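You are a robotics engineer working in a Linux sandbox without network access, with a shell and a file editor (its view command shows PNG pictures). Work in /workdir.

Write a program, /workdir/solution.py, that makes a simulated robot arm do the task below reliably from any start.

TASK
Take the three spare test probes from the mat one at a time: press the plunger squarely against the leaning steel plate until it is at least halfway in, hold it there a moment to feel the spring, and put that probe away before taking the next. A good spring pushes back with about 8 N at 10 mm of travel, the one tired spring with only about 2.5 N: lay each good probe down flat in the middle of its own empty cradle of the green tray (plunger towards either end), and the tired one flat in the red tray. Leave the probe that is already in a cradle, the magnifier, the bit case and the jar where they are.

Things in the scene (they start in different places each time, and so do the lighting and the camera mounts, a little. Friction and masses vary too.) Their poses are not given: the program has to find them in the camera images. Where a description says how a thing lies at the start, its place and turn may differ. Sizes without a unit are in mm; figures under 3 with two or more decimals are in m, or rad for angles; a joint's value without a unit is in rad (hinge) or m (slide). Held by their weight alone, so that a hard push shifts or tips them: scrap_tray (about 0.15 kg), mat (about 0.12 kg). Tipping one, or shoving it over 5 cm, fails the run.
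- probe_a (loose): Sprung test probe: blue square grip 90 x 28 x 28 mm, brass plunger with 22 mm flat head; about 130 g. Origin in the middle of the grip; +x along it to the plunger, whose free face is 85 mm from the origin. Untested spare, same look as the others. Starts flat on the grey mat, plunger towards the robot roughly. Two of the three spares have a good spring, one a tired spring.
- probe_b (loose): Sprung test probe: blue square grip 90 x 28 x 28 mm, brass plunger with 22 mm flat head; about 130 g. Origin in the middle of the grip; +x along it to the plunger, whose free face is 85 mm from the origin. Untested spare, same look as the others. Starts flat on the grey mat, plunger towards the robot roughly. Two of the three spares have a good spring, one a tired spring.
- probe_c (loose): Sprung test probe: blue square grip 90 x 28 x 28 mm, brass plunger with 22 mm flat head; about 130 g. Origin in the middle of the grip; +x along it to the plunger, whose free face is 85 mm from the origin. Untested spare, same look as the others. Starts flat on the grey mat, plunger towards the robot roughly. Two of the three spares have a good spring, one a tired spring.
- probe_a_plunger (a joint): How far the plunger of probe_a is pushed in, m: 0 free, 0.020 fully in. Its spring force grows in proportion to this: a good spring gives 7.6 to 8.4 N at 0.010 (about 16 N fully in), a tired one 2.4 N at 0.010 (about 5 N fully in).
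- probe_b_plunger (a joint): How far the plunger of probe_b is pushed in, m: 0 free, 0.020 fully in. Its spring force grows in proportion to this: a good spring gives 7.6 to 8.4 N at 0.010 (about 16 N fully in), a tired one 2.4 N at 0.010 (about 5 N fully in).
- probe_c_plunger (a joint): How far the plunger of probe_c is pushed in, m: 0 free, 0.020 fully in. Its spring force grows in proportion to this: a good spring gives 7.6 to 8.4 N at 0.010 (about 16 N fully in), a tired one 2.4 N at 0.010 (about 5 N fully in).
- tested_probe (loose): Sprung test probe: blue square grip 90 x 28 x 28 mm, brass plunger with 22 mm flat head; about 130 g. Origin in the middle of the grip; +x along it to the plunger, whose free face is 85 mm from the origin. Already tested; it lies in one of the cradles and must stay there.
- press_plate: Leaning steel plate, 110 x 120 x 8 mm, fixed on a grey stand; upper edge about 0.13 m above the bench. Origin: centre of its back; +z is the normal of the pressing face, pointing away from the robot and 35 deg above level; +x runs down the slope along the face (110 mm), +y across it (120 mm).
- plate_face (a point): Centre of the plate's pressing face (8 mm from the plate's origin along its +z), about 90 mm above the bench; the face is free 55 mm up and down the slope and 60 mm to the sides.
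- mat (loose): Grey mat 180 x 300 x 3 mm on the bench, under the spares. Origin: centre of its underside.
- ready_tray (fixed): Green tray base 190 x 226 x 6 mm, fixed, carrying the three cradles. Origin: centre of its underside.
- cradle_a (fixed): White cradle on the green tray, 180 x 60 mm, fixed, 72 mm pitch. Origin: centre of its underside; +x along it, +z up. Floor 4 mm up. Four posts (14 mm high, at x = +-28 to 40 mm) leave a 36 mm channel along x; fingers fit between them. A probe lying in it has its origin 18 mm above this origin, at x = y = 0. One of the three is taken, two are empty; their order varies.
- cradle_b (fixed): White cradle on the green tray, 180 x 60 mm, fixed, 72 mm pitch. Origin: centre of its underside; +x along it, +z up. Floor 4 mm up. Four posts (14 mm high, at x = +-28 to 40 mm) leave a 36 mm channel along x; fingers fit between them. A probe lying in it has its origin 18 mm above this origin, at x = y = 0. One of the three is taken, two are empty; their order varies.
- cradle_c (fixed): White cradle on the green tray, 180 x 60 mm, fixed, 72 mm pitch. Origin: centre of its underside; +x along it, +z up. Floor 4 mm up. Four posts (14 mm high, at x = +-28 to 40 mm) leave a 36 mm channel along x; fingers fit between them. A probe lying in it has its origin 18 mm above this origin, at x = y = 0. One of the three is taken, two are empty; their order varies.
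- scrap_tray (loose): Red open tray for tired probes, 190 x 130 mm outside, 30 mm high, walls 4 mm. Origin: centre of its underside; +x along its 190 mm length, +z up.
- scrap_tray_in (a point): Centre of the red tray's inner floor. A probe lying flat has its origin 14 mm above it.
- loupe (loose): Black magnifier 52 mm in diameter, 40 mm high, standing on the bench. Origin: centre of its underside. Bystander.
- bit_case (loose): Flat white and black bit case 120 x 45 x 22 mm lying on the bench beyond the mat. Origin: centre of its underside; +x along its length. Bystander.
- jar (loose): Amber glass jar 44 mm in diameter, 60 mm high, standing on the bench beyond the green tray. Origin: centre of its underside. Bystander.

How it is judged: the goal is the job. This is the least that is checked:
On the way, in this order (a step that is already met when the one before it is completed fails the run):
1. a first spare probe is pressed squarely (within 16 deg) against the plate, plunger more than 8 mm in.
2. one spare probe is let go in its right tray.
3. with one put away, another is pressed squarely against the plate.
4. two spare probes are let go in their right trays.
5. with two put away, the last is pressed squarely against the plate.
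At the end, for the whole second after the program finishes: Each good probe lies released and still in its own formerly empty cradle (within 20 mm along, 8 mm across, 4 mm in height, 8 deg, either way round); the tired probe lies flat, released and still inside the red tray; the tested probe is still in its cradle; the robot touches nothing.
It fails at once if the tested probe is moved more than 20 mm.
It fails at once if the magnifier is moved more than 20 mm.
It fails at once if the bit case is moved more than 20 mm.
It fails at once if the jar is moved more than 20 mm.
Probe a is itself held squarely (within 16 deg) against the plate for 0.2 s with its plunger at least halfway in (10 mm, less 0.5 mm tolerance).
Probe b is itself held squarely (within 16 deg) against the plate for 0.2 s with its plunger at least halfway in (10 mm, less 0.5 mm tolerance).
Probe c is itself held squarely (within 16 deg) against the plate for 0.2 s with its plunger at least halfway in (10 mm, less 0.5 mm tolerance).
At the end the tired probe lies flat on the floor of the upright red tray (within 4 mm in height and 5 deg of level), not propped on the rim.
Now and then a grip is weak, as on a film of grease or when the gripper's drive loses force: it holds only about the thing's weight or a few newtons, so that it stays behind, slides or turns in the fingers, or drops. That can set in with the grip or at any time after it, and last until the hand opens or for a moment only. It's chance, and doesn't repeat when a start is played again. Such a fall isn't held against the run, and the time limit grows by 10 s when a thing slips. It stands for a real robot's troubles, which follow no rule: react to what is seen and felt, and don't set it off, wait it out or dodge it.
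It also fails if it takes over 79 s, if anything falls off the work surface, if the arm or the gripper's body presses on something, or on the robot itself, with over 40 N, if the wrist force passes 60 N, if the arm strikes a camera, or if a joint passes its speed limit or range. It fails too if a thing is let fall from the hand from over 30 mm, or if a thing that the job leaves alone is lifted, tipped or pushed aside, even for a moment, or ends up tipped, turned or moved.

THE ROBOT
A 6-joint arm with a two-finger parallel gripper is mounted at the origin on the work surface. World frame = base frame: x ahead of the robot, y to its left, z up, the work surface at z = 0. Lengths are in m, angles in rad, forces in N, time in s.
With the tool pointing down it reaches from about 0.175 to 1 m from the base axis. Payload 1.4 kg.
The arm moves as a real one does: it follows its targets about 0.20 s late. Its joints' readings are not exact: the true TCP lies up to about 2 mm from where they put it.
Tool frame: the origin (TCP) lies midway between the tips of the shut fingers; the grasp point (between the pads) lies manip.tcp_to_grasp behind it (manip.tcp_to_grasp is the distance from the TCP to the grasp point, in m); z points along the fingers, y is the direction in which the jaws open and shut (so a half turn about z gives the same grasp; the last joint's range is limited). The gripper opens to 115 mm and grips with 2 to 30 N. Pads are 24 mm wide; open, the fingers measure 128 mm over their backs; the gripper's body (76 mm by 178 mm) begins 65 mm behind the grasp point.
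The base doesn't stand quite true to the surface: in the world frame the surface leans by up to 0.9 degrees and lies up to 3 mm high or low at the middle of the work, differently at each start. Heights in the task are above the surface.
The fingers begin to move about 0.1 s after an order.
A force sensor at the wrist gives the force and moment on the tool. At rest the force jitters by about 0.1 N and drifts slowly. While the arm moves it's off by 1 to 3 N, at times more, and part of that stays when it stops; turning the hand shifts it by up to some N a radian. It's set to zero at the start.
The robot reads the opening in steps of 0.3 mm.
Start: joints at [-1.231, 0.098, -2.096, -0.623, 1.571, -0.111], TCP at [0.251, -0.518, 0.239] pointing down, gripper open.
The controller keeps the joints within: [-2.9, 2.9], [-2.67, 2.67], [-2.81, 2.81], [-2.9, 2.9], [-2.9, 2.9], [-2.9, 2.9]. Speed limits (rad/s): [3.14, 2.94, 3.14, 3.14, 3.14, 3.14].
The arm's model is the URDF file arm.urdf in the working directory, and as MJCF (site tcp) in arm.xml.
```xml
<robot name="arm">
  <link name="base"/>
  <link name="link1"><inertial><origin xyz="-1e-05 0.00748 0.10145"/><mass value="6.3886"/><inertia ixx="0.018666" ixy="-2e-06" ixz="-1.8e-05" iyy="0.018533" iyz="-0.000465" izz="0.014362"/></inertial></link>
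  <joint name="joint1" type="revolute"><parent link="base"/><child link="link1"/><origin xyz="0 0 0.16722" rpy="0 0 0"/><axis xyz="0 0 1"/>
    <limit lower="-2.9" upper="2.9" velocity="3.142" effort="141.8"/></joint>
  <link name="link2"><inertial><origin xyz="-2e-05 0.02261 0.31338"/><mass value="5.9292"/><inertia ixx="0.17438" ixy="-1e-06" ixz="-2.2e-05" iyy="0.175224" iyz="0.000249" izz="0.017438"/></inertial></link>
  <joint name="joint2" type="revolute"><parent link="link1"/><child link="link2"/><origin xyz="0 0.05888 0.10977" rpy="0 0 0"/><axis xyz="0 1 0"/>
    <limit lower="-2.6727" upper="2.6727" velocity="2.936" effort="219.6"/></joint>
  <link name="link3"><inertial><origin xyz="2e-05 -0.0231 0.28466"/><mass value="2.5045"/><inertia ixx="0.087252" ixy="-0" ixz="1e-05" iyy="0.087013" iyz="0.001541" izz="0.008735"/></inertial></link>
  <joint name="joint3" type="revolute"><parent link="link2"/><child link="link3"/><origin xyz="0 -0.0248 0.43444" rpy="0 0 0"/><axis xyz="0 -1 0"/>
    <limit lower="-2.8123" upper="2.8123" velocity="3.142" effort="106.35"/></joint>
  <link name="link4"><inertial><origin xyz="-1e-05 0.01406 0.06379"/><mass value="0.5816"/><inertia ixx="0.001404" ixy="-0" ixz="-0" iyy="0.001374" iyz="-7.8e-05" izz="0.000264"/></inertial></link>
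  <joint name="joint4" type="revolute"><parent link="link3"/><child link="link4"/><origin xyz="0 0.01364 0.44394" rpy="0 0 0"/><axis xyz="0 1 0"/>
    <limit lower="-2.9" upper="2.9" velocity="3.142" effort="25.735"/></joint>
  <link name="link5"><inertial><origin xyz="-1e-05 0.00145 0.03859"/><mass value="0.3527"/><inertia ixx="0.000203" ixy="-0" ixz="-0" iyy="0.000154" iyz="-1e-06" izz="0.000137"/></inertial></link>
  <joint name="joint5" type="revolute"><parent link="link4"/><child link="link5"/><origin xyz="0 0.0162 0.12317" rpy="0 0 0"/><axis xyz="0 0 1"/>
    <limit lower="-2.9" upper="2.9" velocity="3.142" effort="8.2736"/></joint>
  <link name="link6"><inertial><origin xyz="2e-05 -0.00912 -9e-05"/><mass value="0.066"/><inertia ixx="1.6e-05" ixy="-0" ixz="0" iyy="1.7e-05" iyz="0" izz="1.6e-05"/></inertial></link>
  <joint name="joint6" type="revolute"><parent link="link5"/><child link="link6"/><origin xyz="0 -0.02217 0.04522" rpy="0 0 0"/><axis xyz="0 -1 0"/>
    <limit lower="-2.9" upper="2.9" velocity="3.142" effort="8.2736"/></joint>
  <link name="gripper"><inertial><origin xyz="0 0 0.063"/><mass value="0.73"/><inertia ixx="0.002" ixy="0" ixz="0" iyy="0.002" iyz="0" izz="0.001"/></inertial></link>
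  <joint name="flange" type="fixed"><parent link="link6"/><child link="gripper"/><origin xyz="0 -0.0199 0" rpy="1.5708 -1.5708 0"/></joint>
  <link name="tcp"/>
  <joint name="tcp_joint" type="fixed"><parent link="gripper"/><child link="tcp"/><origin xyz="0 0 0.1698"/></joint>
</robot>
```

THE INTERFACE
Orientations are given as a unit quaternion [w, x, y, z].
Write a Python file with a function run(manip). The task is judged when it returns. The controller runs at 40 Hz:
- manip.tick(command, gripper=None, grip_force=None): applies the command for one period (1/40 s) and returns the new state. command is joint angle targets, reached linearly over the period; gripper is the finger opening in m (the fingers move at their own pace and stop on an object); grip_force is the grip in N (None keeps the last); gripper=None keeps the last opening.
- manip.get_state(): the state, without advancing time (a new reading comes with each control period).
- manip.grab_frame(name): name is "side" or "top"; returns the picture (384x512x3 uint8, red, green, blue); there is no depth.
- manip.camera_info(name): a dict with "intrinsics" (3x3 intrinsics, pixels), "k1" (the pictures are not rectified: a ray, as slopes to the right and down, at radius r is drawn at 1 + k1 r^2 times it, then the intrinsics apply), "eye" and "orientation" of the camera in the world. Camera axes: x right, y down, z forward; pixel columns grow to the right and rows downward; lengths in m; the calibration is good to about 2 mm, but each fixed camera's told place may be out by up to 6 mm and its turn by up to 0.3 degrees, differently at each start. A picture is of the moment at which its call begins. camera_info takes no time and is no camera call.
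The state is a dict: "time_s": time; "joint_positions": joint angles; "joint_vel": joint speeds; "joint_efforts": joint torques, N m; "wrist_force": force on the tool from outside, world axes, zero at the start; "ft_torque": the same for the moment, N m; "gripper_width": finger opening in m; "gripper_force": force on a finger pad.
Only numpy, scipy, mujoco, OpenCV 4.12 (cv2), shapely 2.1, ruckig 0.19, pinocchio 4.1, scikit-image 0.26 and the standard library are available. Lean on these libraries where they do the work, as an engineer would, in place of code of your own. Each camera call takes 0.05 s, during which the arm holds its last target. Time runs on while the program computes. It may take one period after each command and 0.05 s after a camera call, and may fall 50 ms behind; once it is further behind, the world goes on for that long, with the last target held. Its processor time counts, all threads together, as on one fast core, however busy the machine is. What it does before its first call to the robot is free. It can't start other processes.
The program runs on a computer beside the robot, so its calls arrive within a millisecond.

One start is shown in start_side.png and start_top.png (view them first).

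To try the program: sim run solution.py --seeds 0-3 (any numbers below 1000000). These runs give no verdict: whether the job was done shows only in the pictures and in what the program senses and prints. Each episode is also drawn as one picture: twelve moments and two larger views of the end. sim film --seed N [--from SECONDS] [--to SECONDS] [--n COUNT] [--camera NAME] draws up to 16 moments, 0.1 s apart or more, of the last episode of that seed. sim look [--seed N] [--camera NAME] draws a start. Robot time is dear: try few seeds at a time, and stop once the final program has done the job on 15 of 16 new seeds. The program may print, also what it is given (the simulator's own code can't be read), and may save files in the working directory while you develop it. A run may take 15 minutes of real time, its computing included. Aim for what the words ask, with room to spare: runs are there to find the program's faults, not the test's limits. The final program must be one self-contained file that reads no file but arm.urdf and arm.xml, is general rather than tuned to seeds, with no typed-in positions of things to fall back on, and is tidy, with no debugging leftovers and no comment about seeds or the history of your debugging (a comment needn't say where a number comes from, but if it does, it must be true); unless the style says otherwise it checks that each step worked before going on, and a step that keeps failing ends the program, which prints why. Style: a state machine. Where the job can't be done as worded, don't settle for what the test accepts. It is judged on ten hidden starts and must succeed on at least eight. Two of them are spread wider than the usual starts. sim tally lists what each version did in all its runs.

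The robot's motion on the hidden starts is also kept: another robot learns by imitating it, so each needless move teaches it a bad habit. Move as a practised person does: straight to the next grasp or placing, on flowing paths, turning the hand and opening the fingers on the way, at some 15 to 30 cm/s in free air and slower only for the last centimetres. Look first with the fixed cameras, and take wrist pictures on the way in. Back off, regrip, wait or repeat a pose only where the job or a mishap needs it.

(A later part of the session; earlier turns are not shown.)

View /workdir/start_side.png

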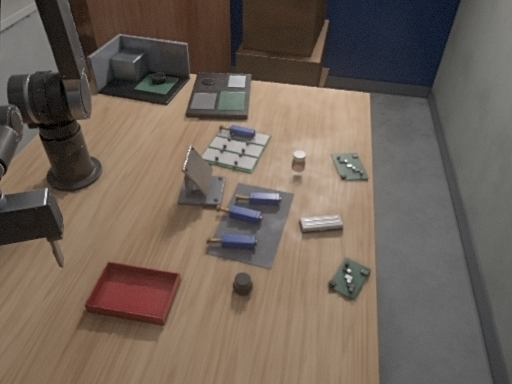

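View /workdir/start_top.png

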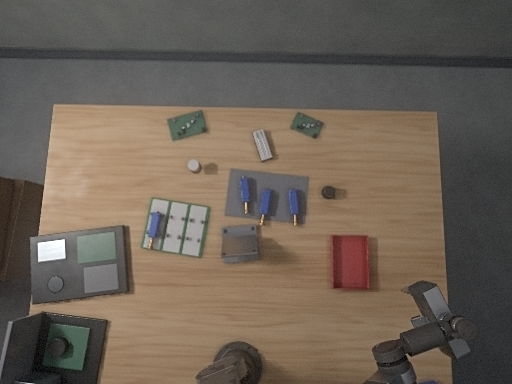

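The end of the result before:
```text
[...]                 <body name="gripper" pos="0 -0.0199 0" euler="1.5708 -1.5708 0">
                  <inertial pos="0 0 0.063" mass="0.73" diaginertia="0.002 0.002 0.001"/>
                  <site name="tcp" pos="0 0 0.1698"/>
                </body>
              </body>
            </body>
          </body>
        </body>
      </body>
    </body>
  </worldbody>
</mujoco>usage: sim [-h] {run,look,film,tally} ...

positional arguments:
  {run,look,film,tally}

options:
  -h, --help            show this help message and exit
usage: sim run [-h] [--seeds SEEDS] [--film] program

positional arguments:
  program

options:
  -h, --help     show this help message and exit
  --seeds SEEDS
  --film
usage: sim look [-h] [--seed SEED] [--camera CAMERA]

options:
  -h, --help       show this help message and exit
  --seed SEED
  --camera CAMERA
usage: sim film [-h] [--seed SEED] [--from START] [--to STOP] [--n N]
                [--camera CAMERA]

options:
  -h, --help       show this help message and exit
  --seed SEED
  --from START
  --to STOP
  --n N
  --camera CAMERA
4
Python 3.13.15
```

```bash
cd /workdir; mkdir -p data; cat > grab.py <<'E'
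import numpy as np, pickle, time, os
def run(manip):
    d={}
    for n in ("side","top"):
        d[n]=manip.grab_frame(n); d[n+"_info"]=manip.camera_info(n)
        d[n+"2"]=manip.grab_frame(n)
    d["state"]=manip.get_state()
    k=len(os.listdir("data"))
    pickle.dump(d,open(f"data/s{k}.pkl","wb"))
    print(k,d["side_info"],d["top_info"],d["state"],manip.tcp_to_grasp,[a for a in dir(manip) if a[0]!='_'])
E
sim run grab.py --seeds 0-1; ls data pics; sim look --seed 2; sim tally
```

```text
seed 0: ran (1.5 s)
  peaks (forces smoothed over 0.04 s; joint_speed as a share of its limit): {'wrist_N': 0.03, 'joint_speed': 0.0}
  printed:
    0 {'intrinsics': array([[418.12517448,   0.        , 254.13842206],
           [  0.        , 418.12517448, 192.14322286],
           [  0.        ,   0.        ,   1.        ]]), 'k1': -0.03410137885038489, 'eye': array([ 0.74393571, -0.90874871,  0.84689375]), 'orientation': array([-0.40327143,  0.91014724,  0.08829227, -0.03476529])} {'intrinsics': array([[333.59409997,   0.        , 261.85698492],
           [  0.        , 333.59409997, 193.84782822],
           [  0.        ,   0.        ,   1.        ]]), 'k1': -0.00676863571588754, 'eye': array([ 0.43785212, -0.09010383,  1.21414375]), 'orientation': array([ 0.04948144, -0.70277117,  0.70824538, -0.04530735])} {'time_s': 0.2, 'joint_positions': array([-1.23140717,  0.09791677, -2.09572357, -0.62242913,  1.57079964,
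           -0.11139784]), 'joint_vel': array([-4.99625729e-04, -5.27958934e-06, -5.16640484e-04,  5.50928159e-04,
           -2.19523249e-04, -3.59666149e-04]), 'joint_efforts': array([-7.24554006e-02, -2.08712768e+01,  1.53327980e+01, -2.28026757e+00,
            1.43859416e-02, -3.15885110e-02]), 'wrist_force': array([-0.10655743, -0.01569516, -0.0818728 ]), 'ft_torque': array([-0.00352445,  0.00280001, -0.00335054]), 'gripper_force': 0.0, 'gripper_width': 0.115236} 0.0115 ['IKError', 'camera_info', 'get_state', 'grab_frame', 'tcp_to_grasp', 'tick']
seed 1: ran (1.5 s)
  peaks (forces smoothed over 0.04 s; joint_speed as a share of its limit): {'wrist_N': 0.02, 'joint_speed': 0.0}
  printed:
    1 {'intrinsics': array([[418.12517448,   0.        , 254.13842206],
           [  0.        , 418.12517448, 192.14322286],
           [  0.        ,   0.        ,   1.        ]]), 'k1': -0.03410137885038489, 'eye': array([ 0.75402913, -0.88660842,  0.86411426]), 'orientation': array([-0.39324747,  0.91555785,  0.06926515, -0.04808948])} {'intrinsics': array([[333.59409997,   0.        , 261.85698492],
           [  0.        , 333.59409997, 193.84782822],
           [  0.        ,   0.        ,   1.        ]]), 'k1': -0.00676863571588754, 'eye': array([ 0.43535871, -0.06837972,  1.23439849]), 'orientation': array([ 0.04671999, -0.69842813,  0.71267894, -0.04587064])} {'time_s': 0.2, 'joint_positions': array([-1.23143545,  0.09792013, -2.09716079, -0.62244264,  1.5708074 ,
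           -0.1113977 ]), 'joint_vel': array([-1.37864040e-05, -1.86249884e-04,  4.72995740e-04, -1.30590066e-03,
           -1.89688553e-04, -3.12622631e-04]), 'joint_efforts': array([ 1.88112703e-01, -2.09990832e+01,  1.41424345e+01, -2.28268486e+00,
            2.05903458e-02, -2.40304018e-03]), 'wrist_force': array([-0.03487676, -0.00960389, -0.07457128]), 'ft_torque': array([ 0.0009774 , -0.00047329,  0.00246216]), 'gripper_force': 0.0, 'gripper_width': 0.115236} 0.0115 ['IKError', 'camera_info', 'get_state', 'grab_frame', 'tcp_to_grasp', 'tick']
2 run
data:
s0.pkl
s1.pkl

pics:
picture: /workdir/pics/look_1.png
version 1, grab.py: 2 runs, on seeds 0-1; peak wrist force 0 N, highest fall 0 mm, largest shift of a thing to be left alone 0 mm
The program as it stands hasn't run.
```

```bash
cd /workdir; python3 -c "
import cv2,pickle
for k in (0,1):
    d=pickle.load(open(f'data/s{k}.pkl','rb'))
    cv2.imwrite(f'/tmp/t{k}.png',cv2.resize(d['top'][100:320,120:400,::-1],None,fx=5,fy=5,interpolation=cv2.INTER_CUBIC))
    cv2.imwrite(f'/tmp/s{k}.png',cv2.resize(d['side'][100:340,70:370,::-1],None,fx=5,fy=5,interpolation=cv2.INTER_CUBIC))
    print((d['top'].astype(float)-d['top2']).std())
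print(cv2.imread('pics/look_1.png').shape)
"
```

View /tmp/t0.png

View /tmp/s0.png

View /workdir/pics/look_1.png

```text
2.914640671474728
2.9955334133023888
(384, 512, 3)
```

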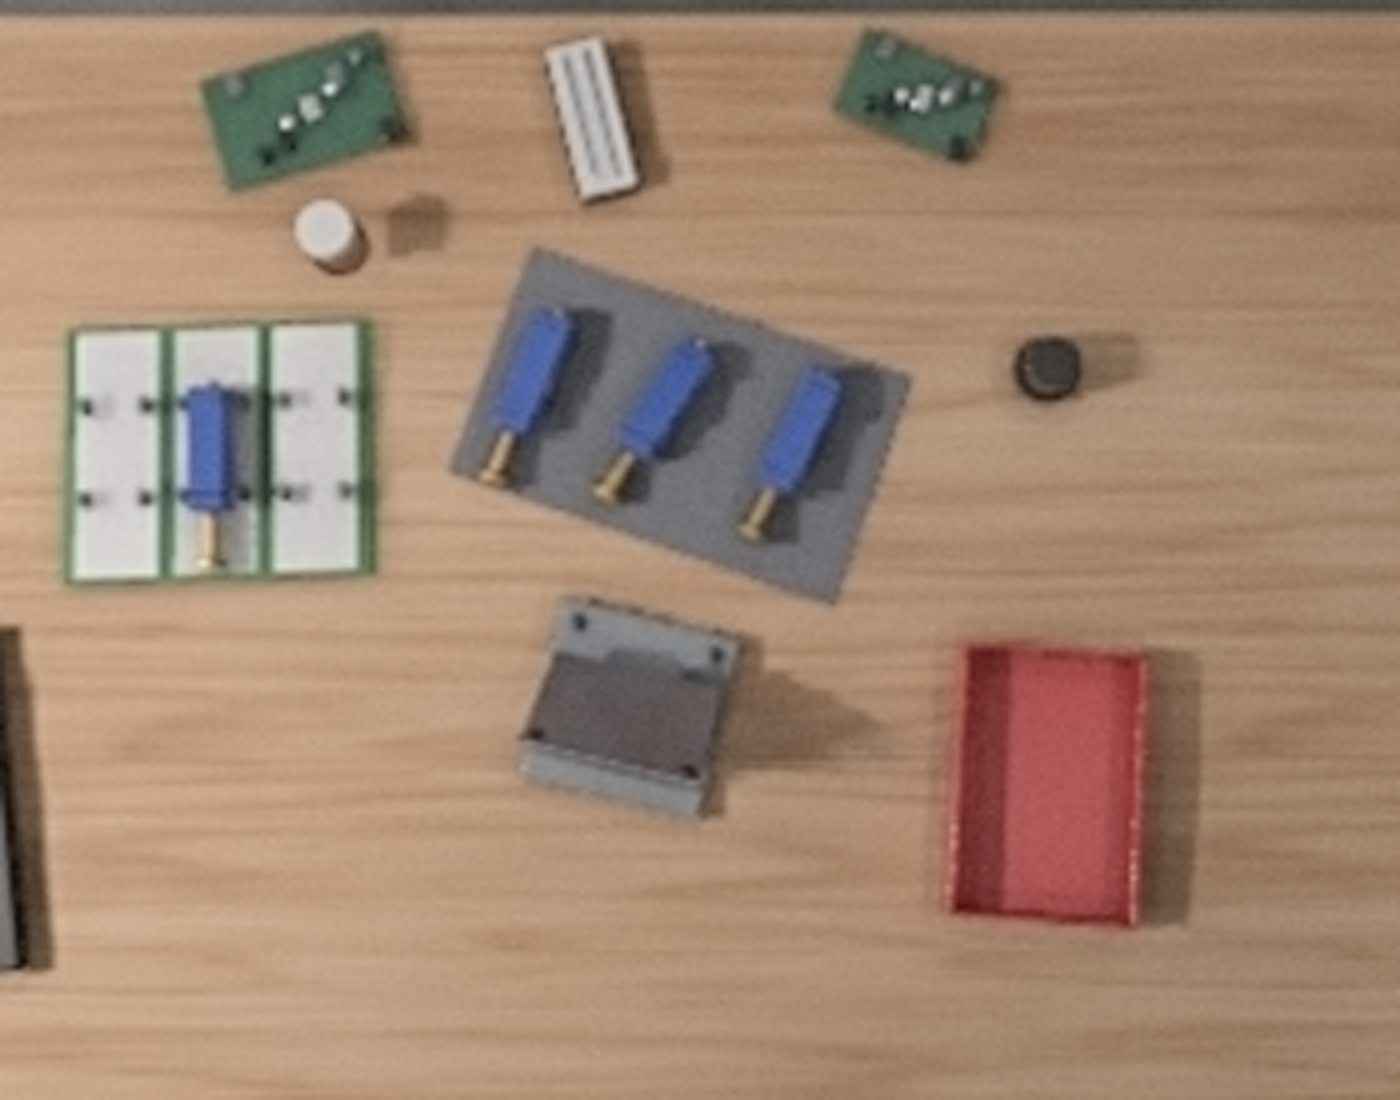

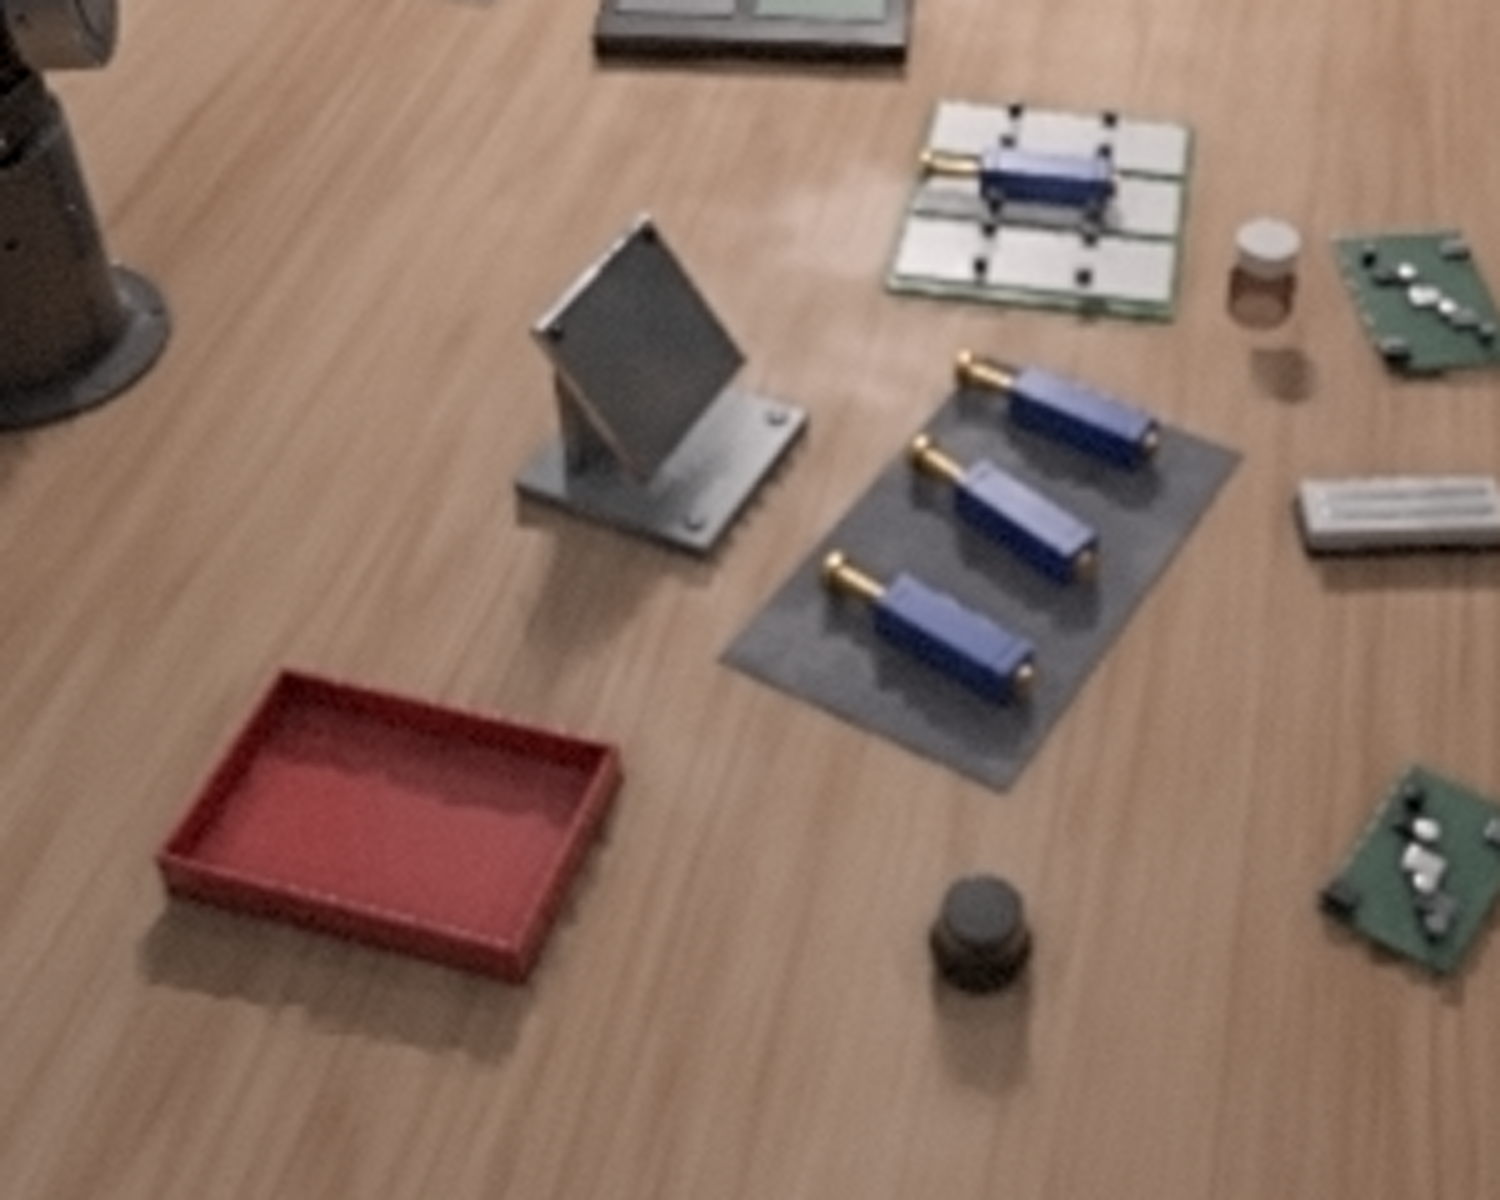

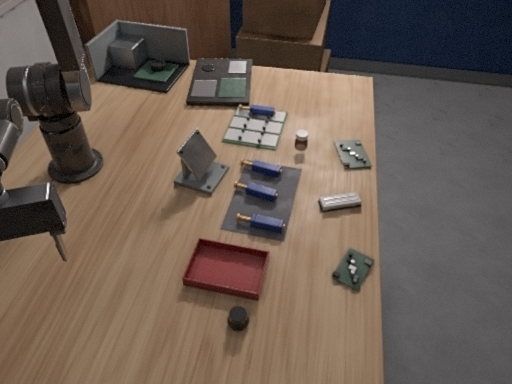

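```bash
cd /workdir; for s in $(seq 2 21); do sim look --seed $s --camera top; done | tail -2; python3 -c "
import cv2,numpy as np
ims=[cv2.imread(f'pics/look_{i}.png')[90:340,90:440] for i in range(2,22)]
cv2.imwrite('/tmp/m.png',np.vstack([np.hstack(ims[i*5:i*5+5]) for i in range(4)]))
"
```

View /tmp/m.png

```text
picture: /workdir/pics/look_20.png
picture: /workdir/pics/look_21.png
```

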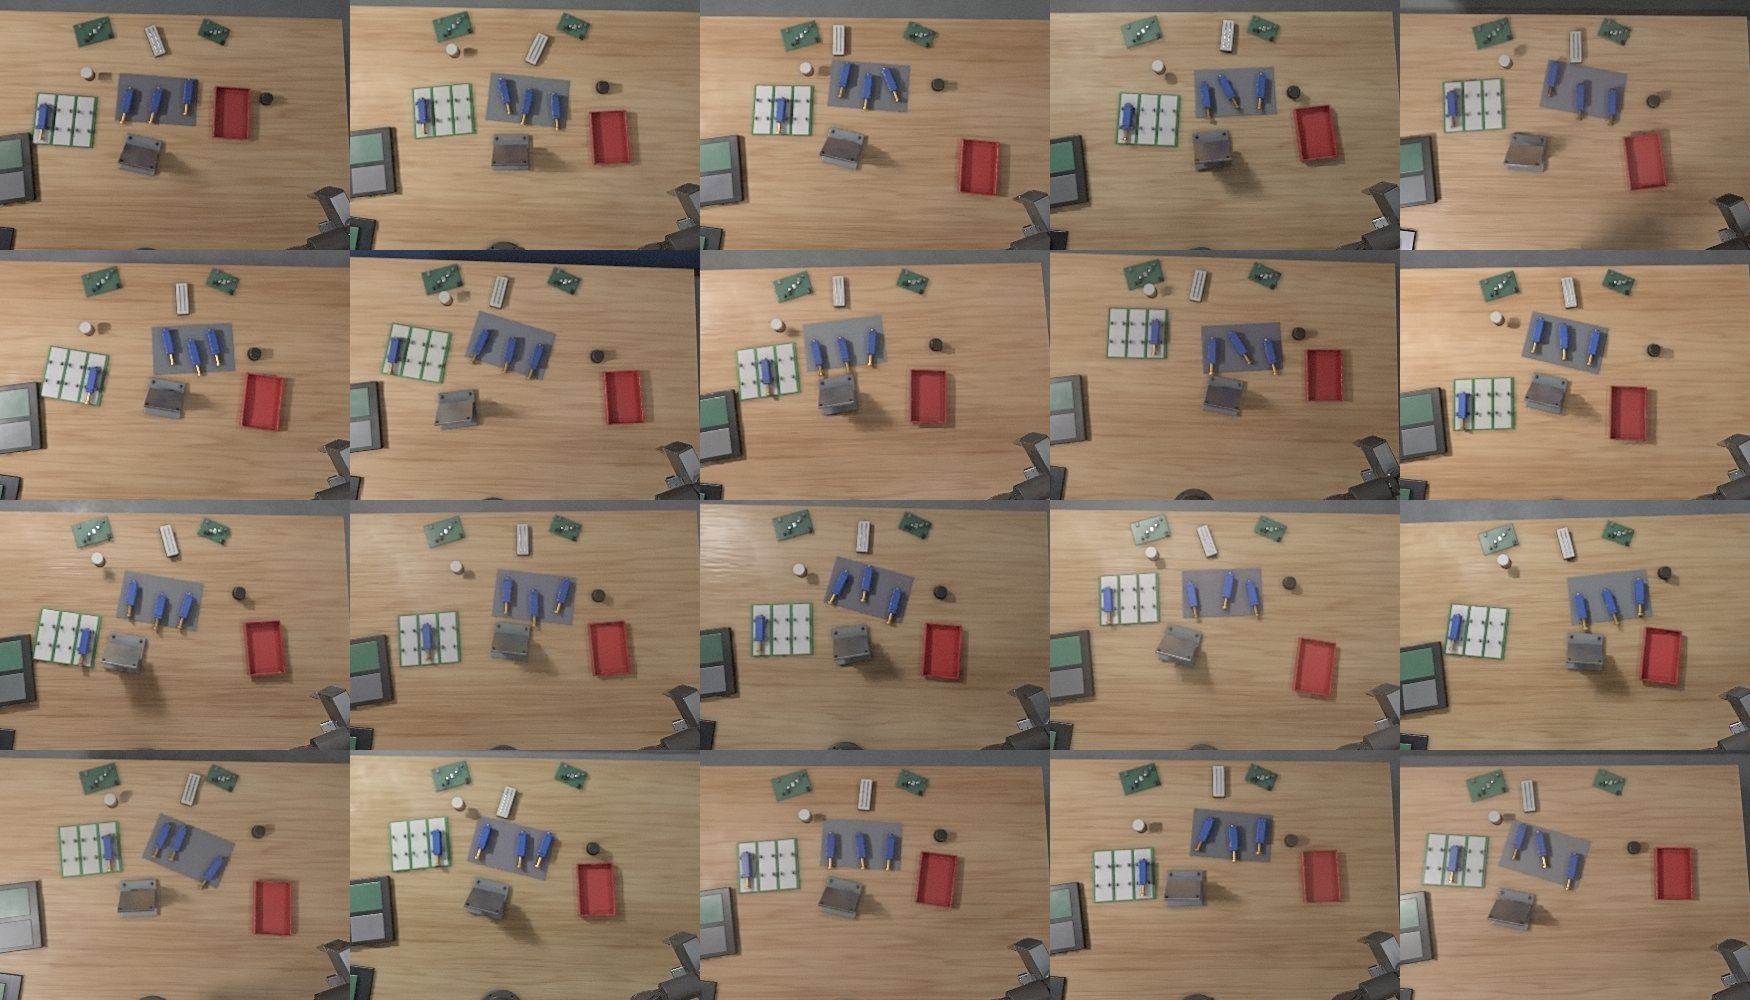

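```bash
cd /workdir; sed -i 's/^    print(k.*/    print(k)/' grab.py; for s in 6 9 12 14 15 17 18 20; do sim run grab.py --seeds $s | tail -1; done; python3 -c "
import cv2,pickle,numpy as np
ds=[pickle.load(open(f'data/s{k}.pkl','rb')) for k in range(10)]
ims=[cv2.resize(d['side'][80:340,60:380,::-1],None,fx=1.5,fy=1.5,interpolation=cv2.INTER_CUBIC) for d in ds]+[np.zeros((390,480,3),np.uint8)]*2
cv2.imwrite('/tmp/m.png',np.vstack([np.hstack(ims[i*4:i*4+4]) for i in range(3)]))
for d in ds: print(d['side_info']['eye'],d['top_info']['eye'],d['top_info']['intrinsics'][0],d['top_info']['k1'])
"
```

View /tmp/m.png

```text
1 run
1 run
1 run
1 run
1 run
1 run
1 run
1 run
[ 0.74393571 -0.90874871  0.84689375] [ 0.43785212 -0.09010383  1.21414375] [333.59409997   0.         261.85698492] -0.00676863571588754
[ 0.75402913 -0.88660842  0.86411426] [ 0.43535871 -0.06837972  1.23439849] [333.59409997   0.         261.85698492] -0.00676863571588754
[ 0.75310771 -0.90334124  0.86295317] [ 0.47028028 -0.08675304  1.22971024] [333.59409997   0.         261.85698492] -0.00676863571588754
[ 0.76565318 -0.88043143  0.87567701] [ 0.44288007 -0.06345945  1.23798891] [333.59409997   0.         261.85698492] -0.00676863571588754
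[ 0.71797023 -0.87644817  0.8920814 ] [ 0.42753824 -0.05396857  1.22550283] [333.59409997   0.         261.85698492] -0.00676863571588754
[ 0.72891369 -0.89990584  0.87486659] [ 0.44267463 -0.06292644  1.22905809] [333.59409997   0.         261.85698492] -0.00676863571588754
[ 0.73615342 -0.9001162   0.86981144] [ 0.42413277 -0.07965171  1.23497984] [333.59409997   0.         261.85698492] -0.00676863571588754
[ 0.73611361 -0.91977207  0.84620431] [ 0.45398132 -0.0721033   1.22352122] [333.59409997   0.         261.85698492] -0.00676863571588754
[ 0.7210927  -0.89374856  0.8869134 ] [ 0.42526503 -0.0897908   1.23586739] [333.59409997   0.         261.85698492] -0.00676863571588754
[ 0.72458345 -0.90334084  0.87179226] [ 0.44136757 -0.04100711  1.23825264] [333.59409997   0.         261.85698492] -0.00676863571588754
```

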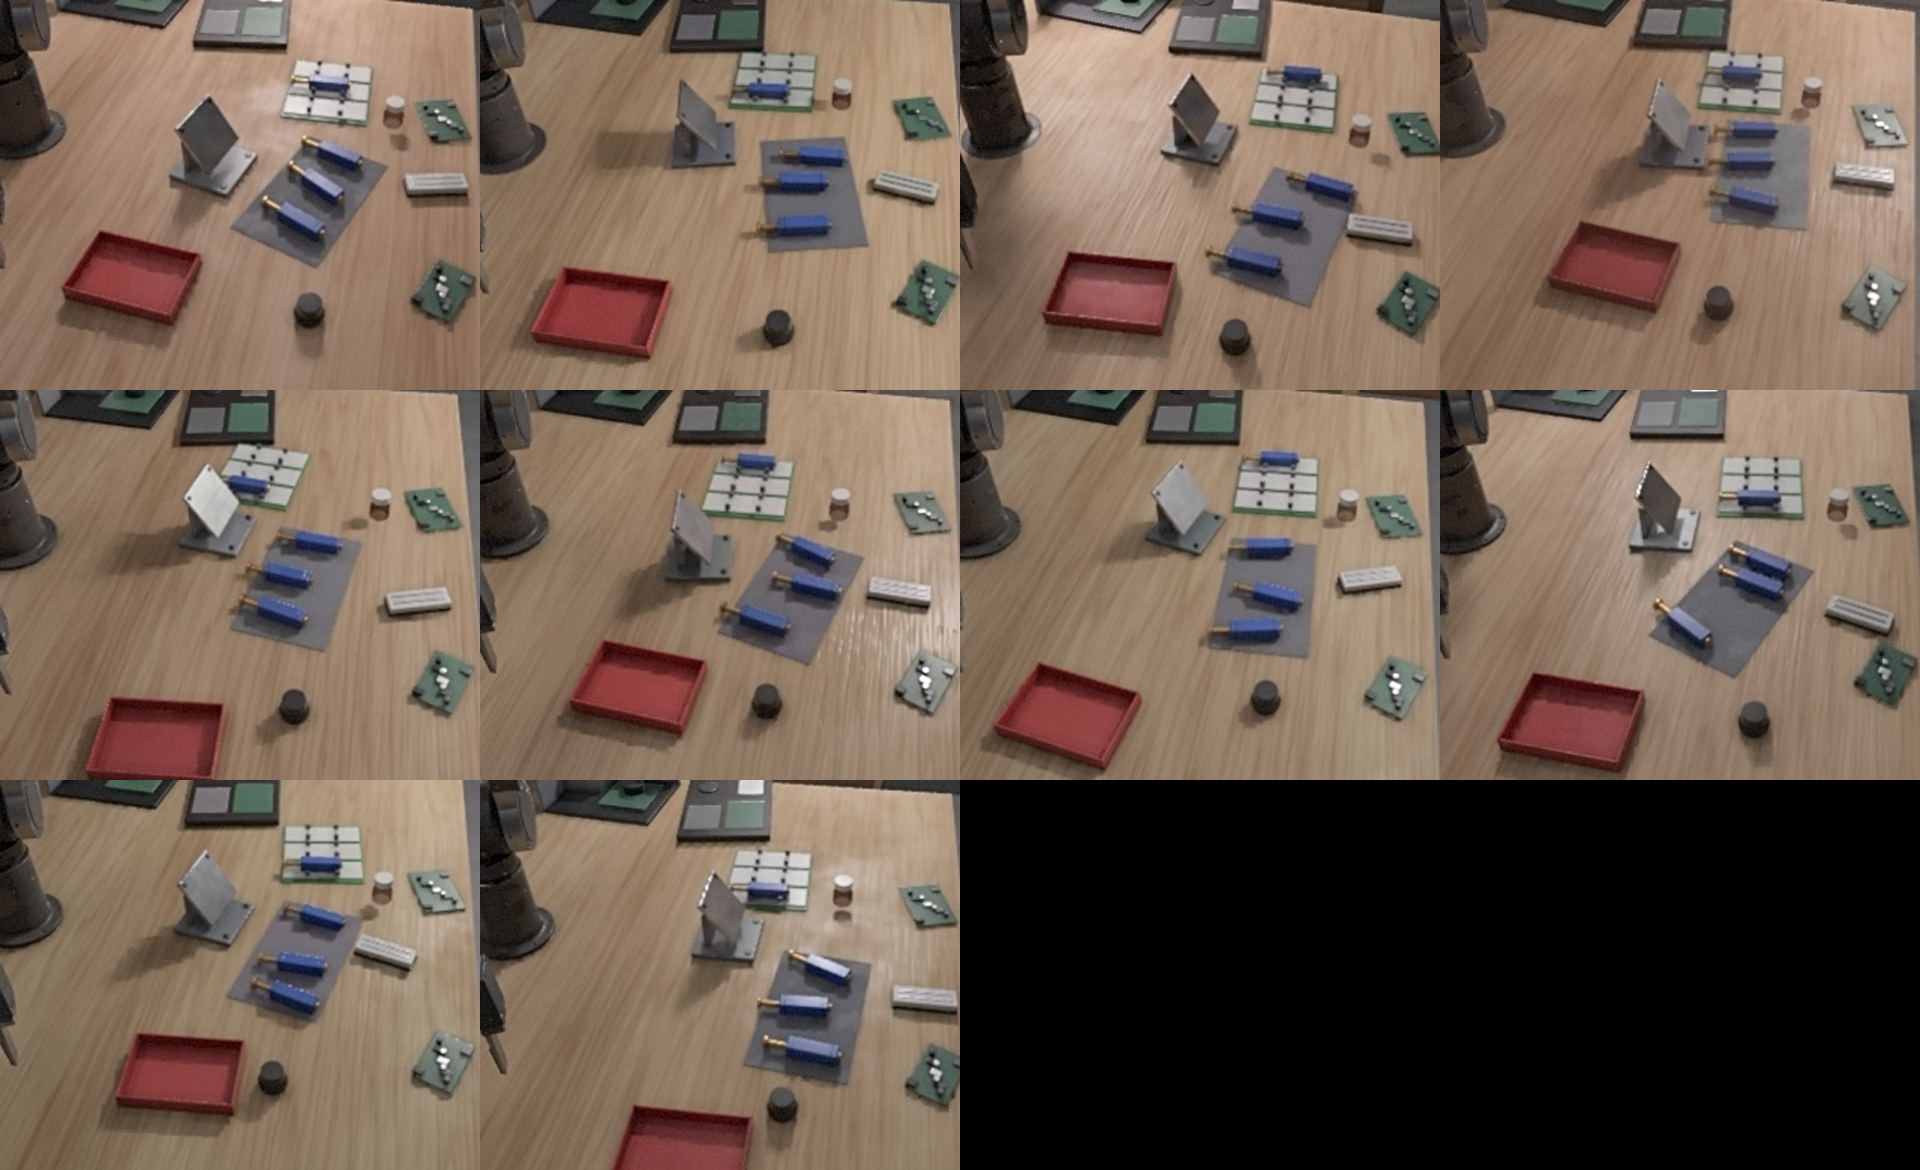

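```bash
cd /workdir; python3 -c "
import cv2,pickle,numpy as np
rows=[]
for k,n,sl in ((9,'side',np.s_[110:290,150:330]),(4,'top',np.s_[120:300,120:300]),(3,'top',np.s_[120:300,120:300])):
    d=pickle.load(open(f'data/s{k}.pkl','rb'))
    I=d[n][sl].astype(np.float32); r,g,b=I[...,0],I[...,1],I[...,2]
    ch=[I[...,::-1],(b-np.maximum(r,g))*2+100,(g-(r+b)/2)*4+100,(r-b)/(r+g+b+10)*700+60]
    ch=[c if c.ndim==3 else np.dstack([c]*3) for c in ch]
    rows.append(np.hstack([cv2.resize(np.clip(c,0,255).astype(np.uint8),None,fx=3,fy=3,interpolation=cv2.INTER_NEAREST) for c in ch]))
cv2.imwrite('/tmp/m.png',np.vstack(rows))
"
```

View /tmp/m.png

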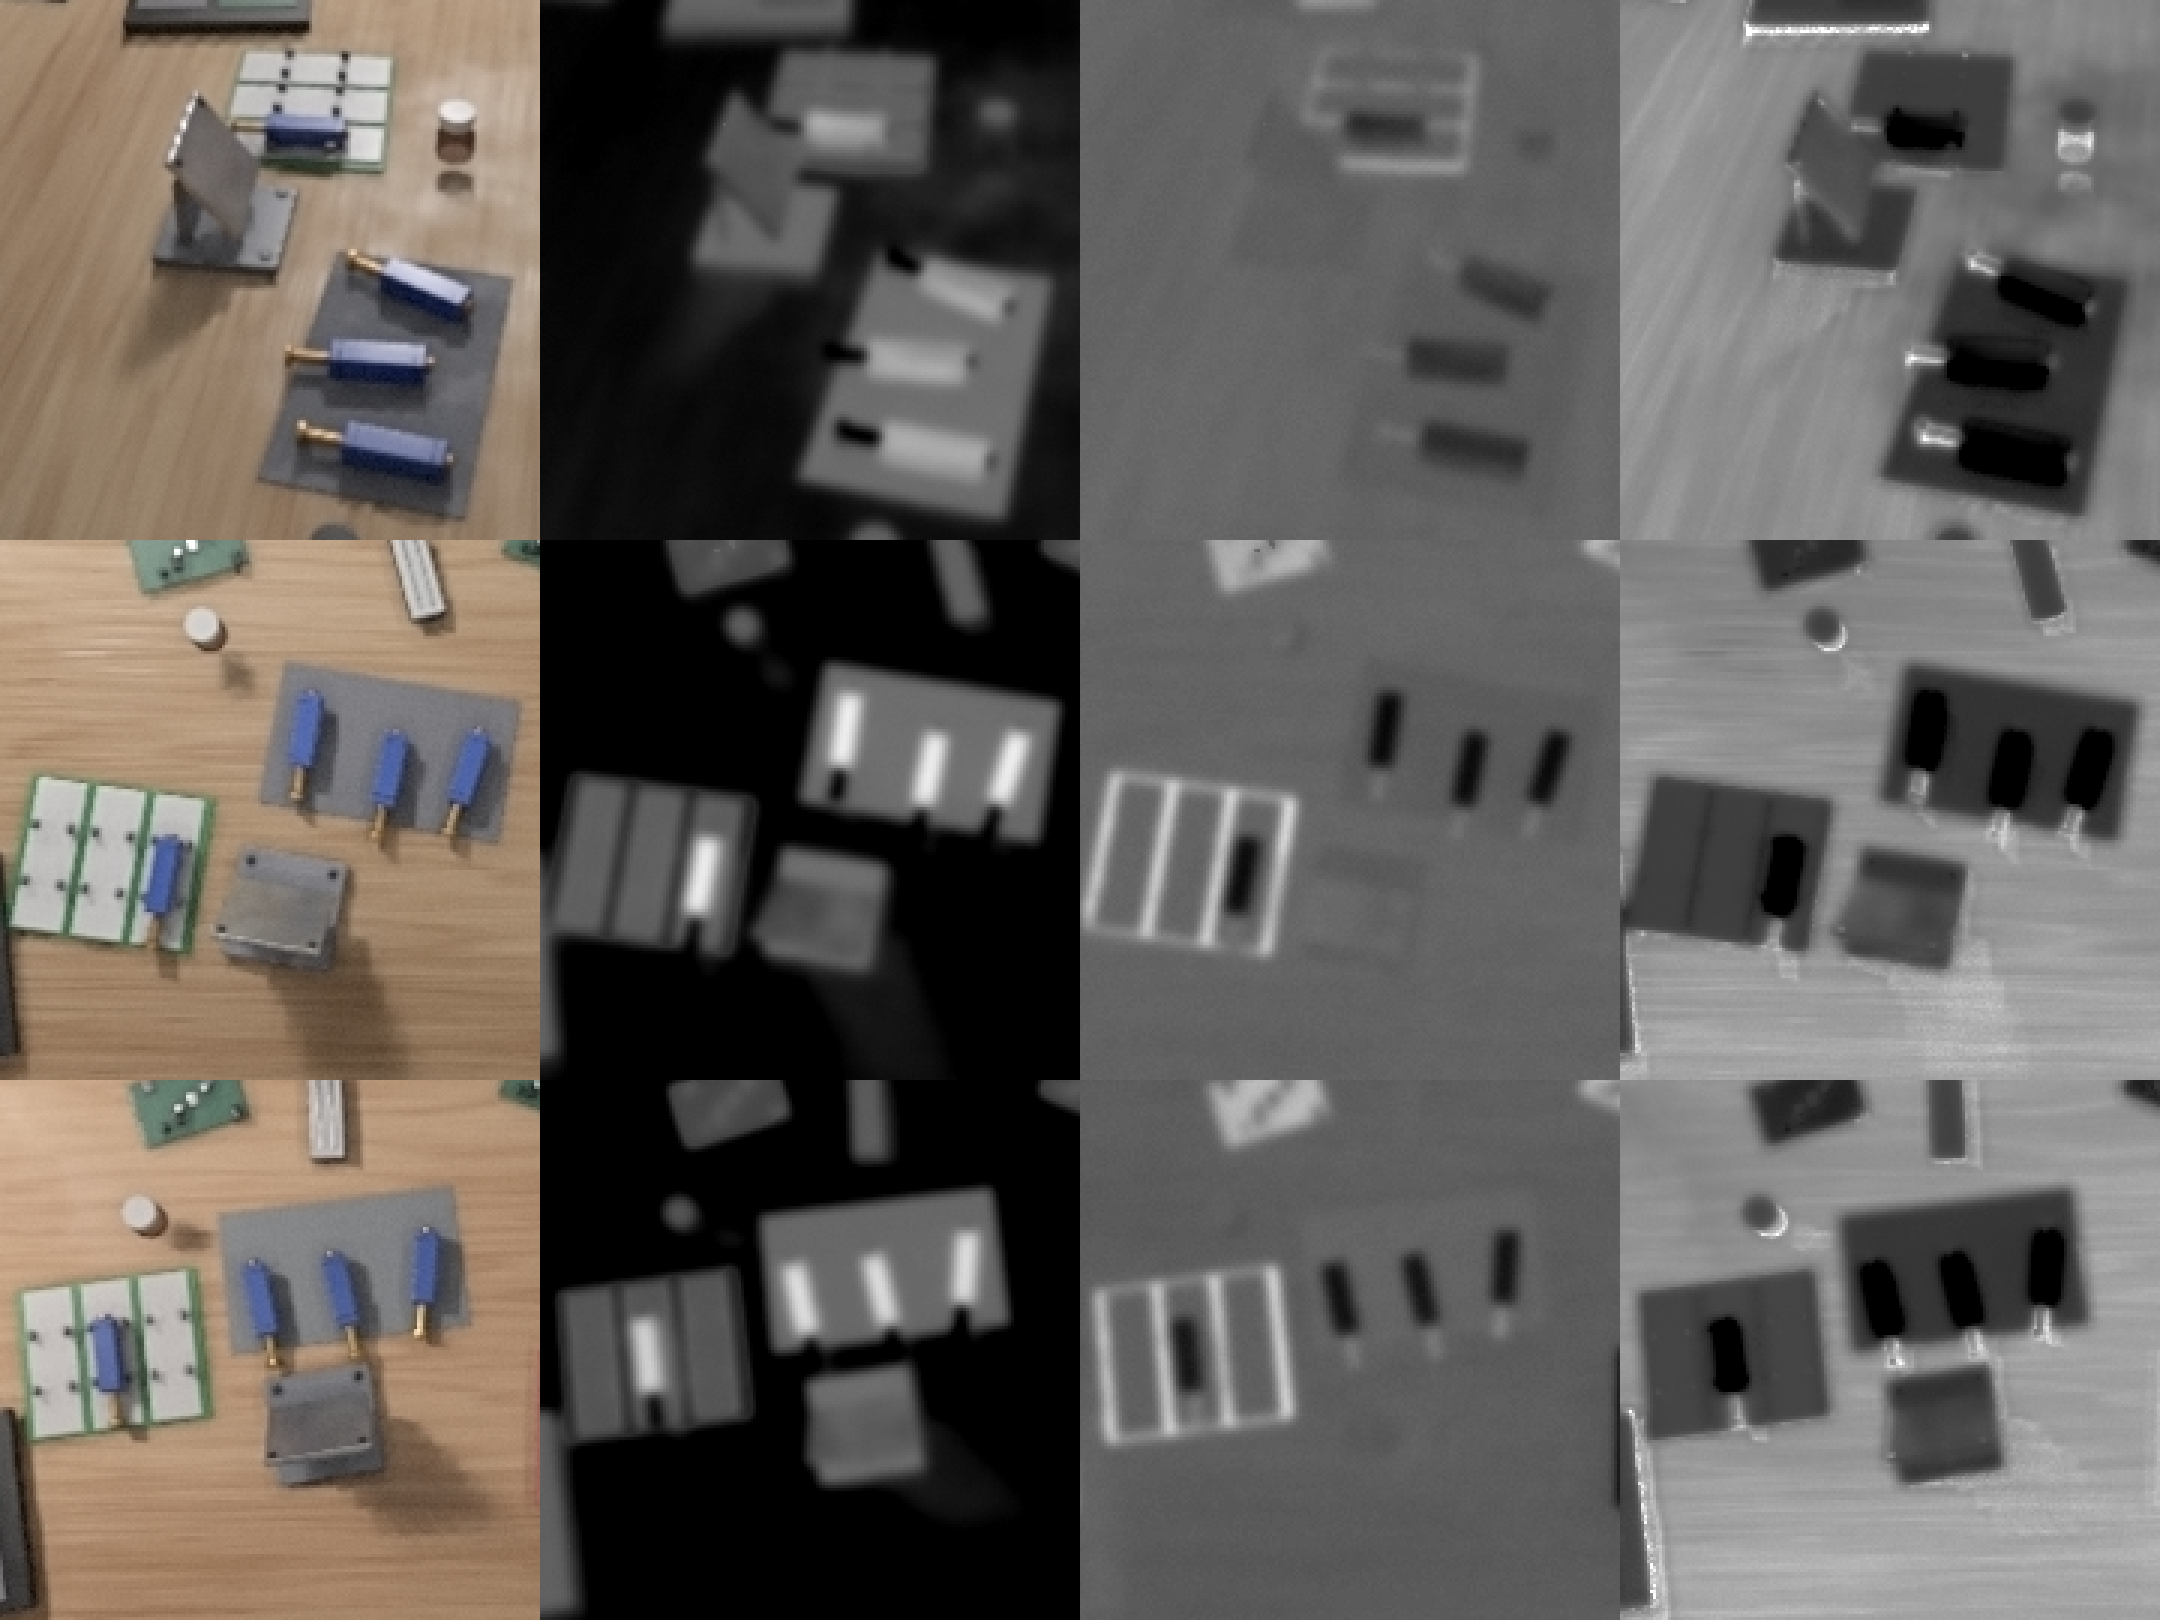

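```bash
cd /workdir; python3 -c "
import cv2,pickle,numpy as np
from scipy.spatial.transform import Rotation as R
rows=[]
for k in range(10):
  d=pickle.load(open(f'data/s{k}.pkl','rb'))
  for n in ('top','side'):
    I=cv2.GaussianBlur(d[n].astype(np.float32),(0,0),1)[100:300,100:380].reshape(-1,3); r,g,b=I.T
    f=lambda m:np.median(I[m],0).round() if m.any() else None
    print(k,n,'wood',f((r-b>30)&(r-g<60)),'blue',f(b-r>45),'green',f(g-r>15),'red',f(r-g>70),'white',f((b>170)&(abs(r-b)<15)),'grey',f((b<150)&(abs(r-b)<15)))
d=pickle.load(open(f'data/s0.pkl','rb'));e=pickle.load(open(f'data/s5.pkl','rb'))
z=lambda I:cv2.resize(I[...,::-1],None,fx=9,fy=9,interpolation=cv2.INTER_CUBIC)
av=lambda d,n:((d[n].astype(float)+d[n+'2'])/2).astype(np.uint8)
cv2.imwrite('/tmp/m.png',np.vstack([np.hstack([z(av(d,'side')[135:220,160:245]),z(av(d,'top')[200:285,205:290])]),np.hstack([z(av(e,'side')[135:220,160:245]),z(av(e,'top')[195:280,200:285])])]))
"
```

View /tmp/m.png

```text
0 top wood [175. 143. 116.] blue [ 79.  97. 151.] green [ 81. 104. 115.] red [165.  78.  77.] white [202. 200. 197.] grey [106. 108. 105.]
0 side wood [159. 130. 111.] blue [112. 119. 158.] green [72. 88. 78.] red [148.  68.  68.] white [202. 197. 196.] grey [87. 89. 85.]
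1 top wood [180. 153. 119.] blue [ 82. 102. 154.] green [ 91. 112. 112.] red [160.  65.  63.] white [178. 182. 172.] grey [114. 117. 116.]
1 side wood [160. 135. 109.] blue [ 67.  85. 132.] green [73. 92. 91.] red [145.  59.  60.] white None grey [95. 98. 94.]
2 top wood [162. 135. 109.] blue [ 77.  86. 131.] green [ 87. 103.  93.] red [150.  71.  68.] white [180. 177. 175.] grey [100. 101. 100.]
2 side wood [170. 142. 120.] blue [ 73.  83. 126.] green [70. 89. 78.] red [150.  79.  79.] white [182. 177. 175.] grey [94. 94. 91.]
3 top wood [167. 136. 108.] blue [ 82.  96. 145.] green [ 92. 119. 106.] red [145.  64.  63.] white [192. 188. 184.] grey [110. 117. 109.]
3 side wood [152. 123. 102.] blue [ 88.  94. 133.] green [ 82. 101.  89.] red None white [190. 183. 181.] grey [113. 110. 109.]
4 top wood [164. 138. 111.] blue [ 79.  99. 153.] green [ 93. 118. 121.] red [148.  63.  63.] white [191. 190. 188.] grey [114. 117. 112.]
4 side wood [149. 125. 103.] blue [ 69.  85. 132.] green [ 84. 105. 101.] red None white [187. 187. 184.] grey [ 99. 103.  99.]
5 top wood [142. 120.  97.] blue [ 68.  86. 135.] green [79. 99. 99.] red [140.  50.  51.] white [174. 173. 173.] grey [93. 95. 94.]
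5 side wood [152. 128. 105.] blue [ 76.  90. 135.] green [77. 96. 84.] red [147.  64.  64.] white [182. 178. 176.] grey [106. 102. 105.]
6 top wood [167. 143. 115.] blue [100. 113. 167.] green [ 98. 123. 109.] red [161.  73.  69.] white [198. 194. 191.] grey [118. 118. 116.]
6 side wood [153. 131. 108.] blue [ 78.  94. 144.] green [ 85. 109. 112.] red [146.  65.  65.] white [185. 181. 180.] grey [106. 107. 105.]
7 top wood [162. 137. 111.] blue [ 77.  90. 138.] green [ 85. 104.  91.] red [150.  67.  65.] white [180. 180. 174.] grey [108. 107. 109.]
7 side wood [157. 135. 116.] blue [ 92. 101. 142.] green [65. 82. 74.] red [138.  67.  68.] white [182. 180. 177.] grey [95. 94. 93.]
8 top wood [157. 137. 107.] blue [ 74.  97. 154.] green [ 91. 123. 117.] red [153.  66.  66.] white [199. 202. 196.] grey [106. 112. 109.]
8 side wood [146. 126. 102.] blue [ 69.  86. 134.] green [ 70.  89. 138.] red [140.  64.  63.] white [188. 187. 182.] grey [109. 107. 108.]
9 top wood [149. 124.  99.] blue [ 68.  86. 139.] green [ 74.  95. 111.] red [139.  66.  62.] white [191. 189. 190.] grey [96. 96. 98.]
9 side wood [151. 129. 106.] blue None green [114. 130. 121.] red None white [195. 193. 192.] grey [93. 94. 93.]
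```

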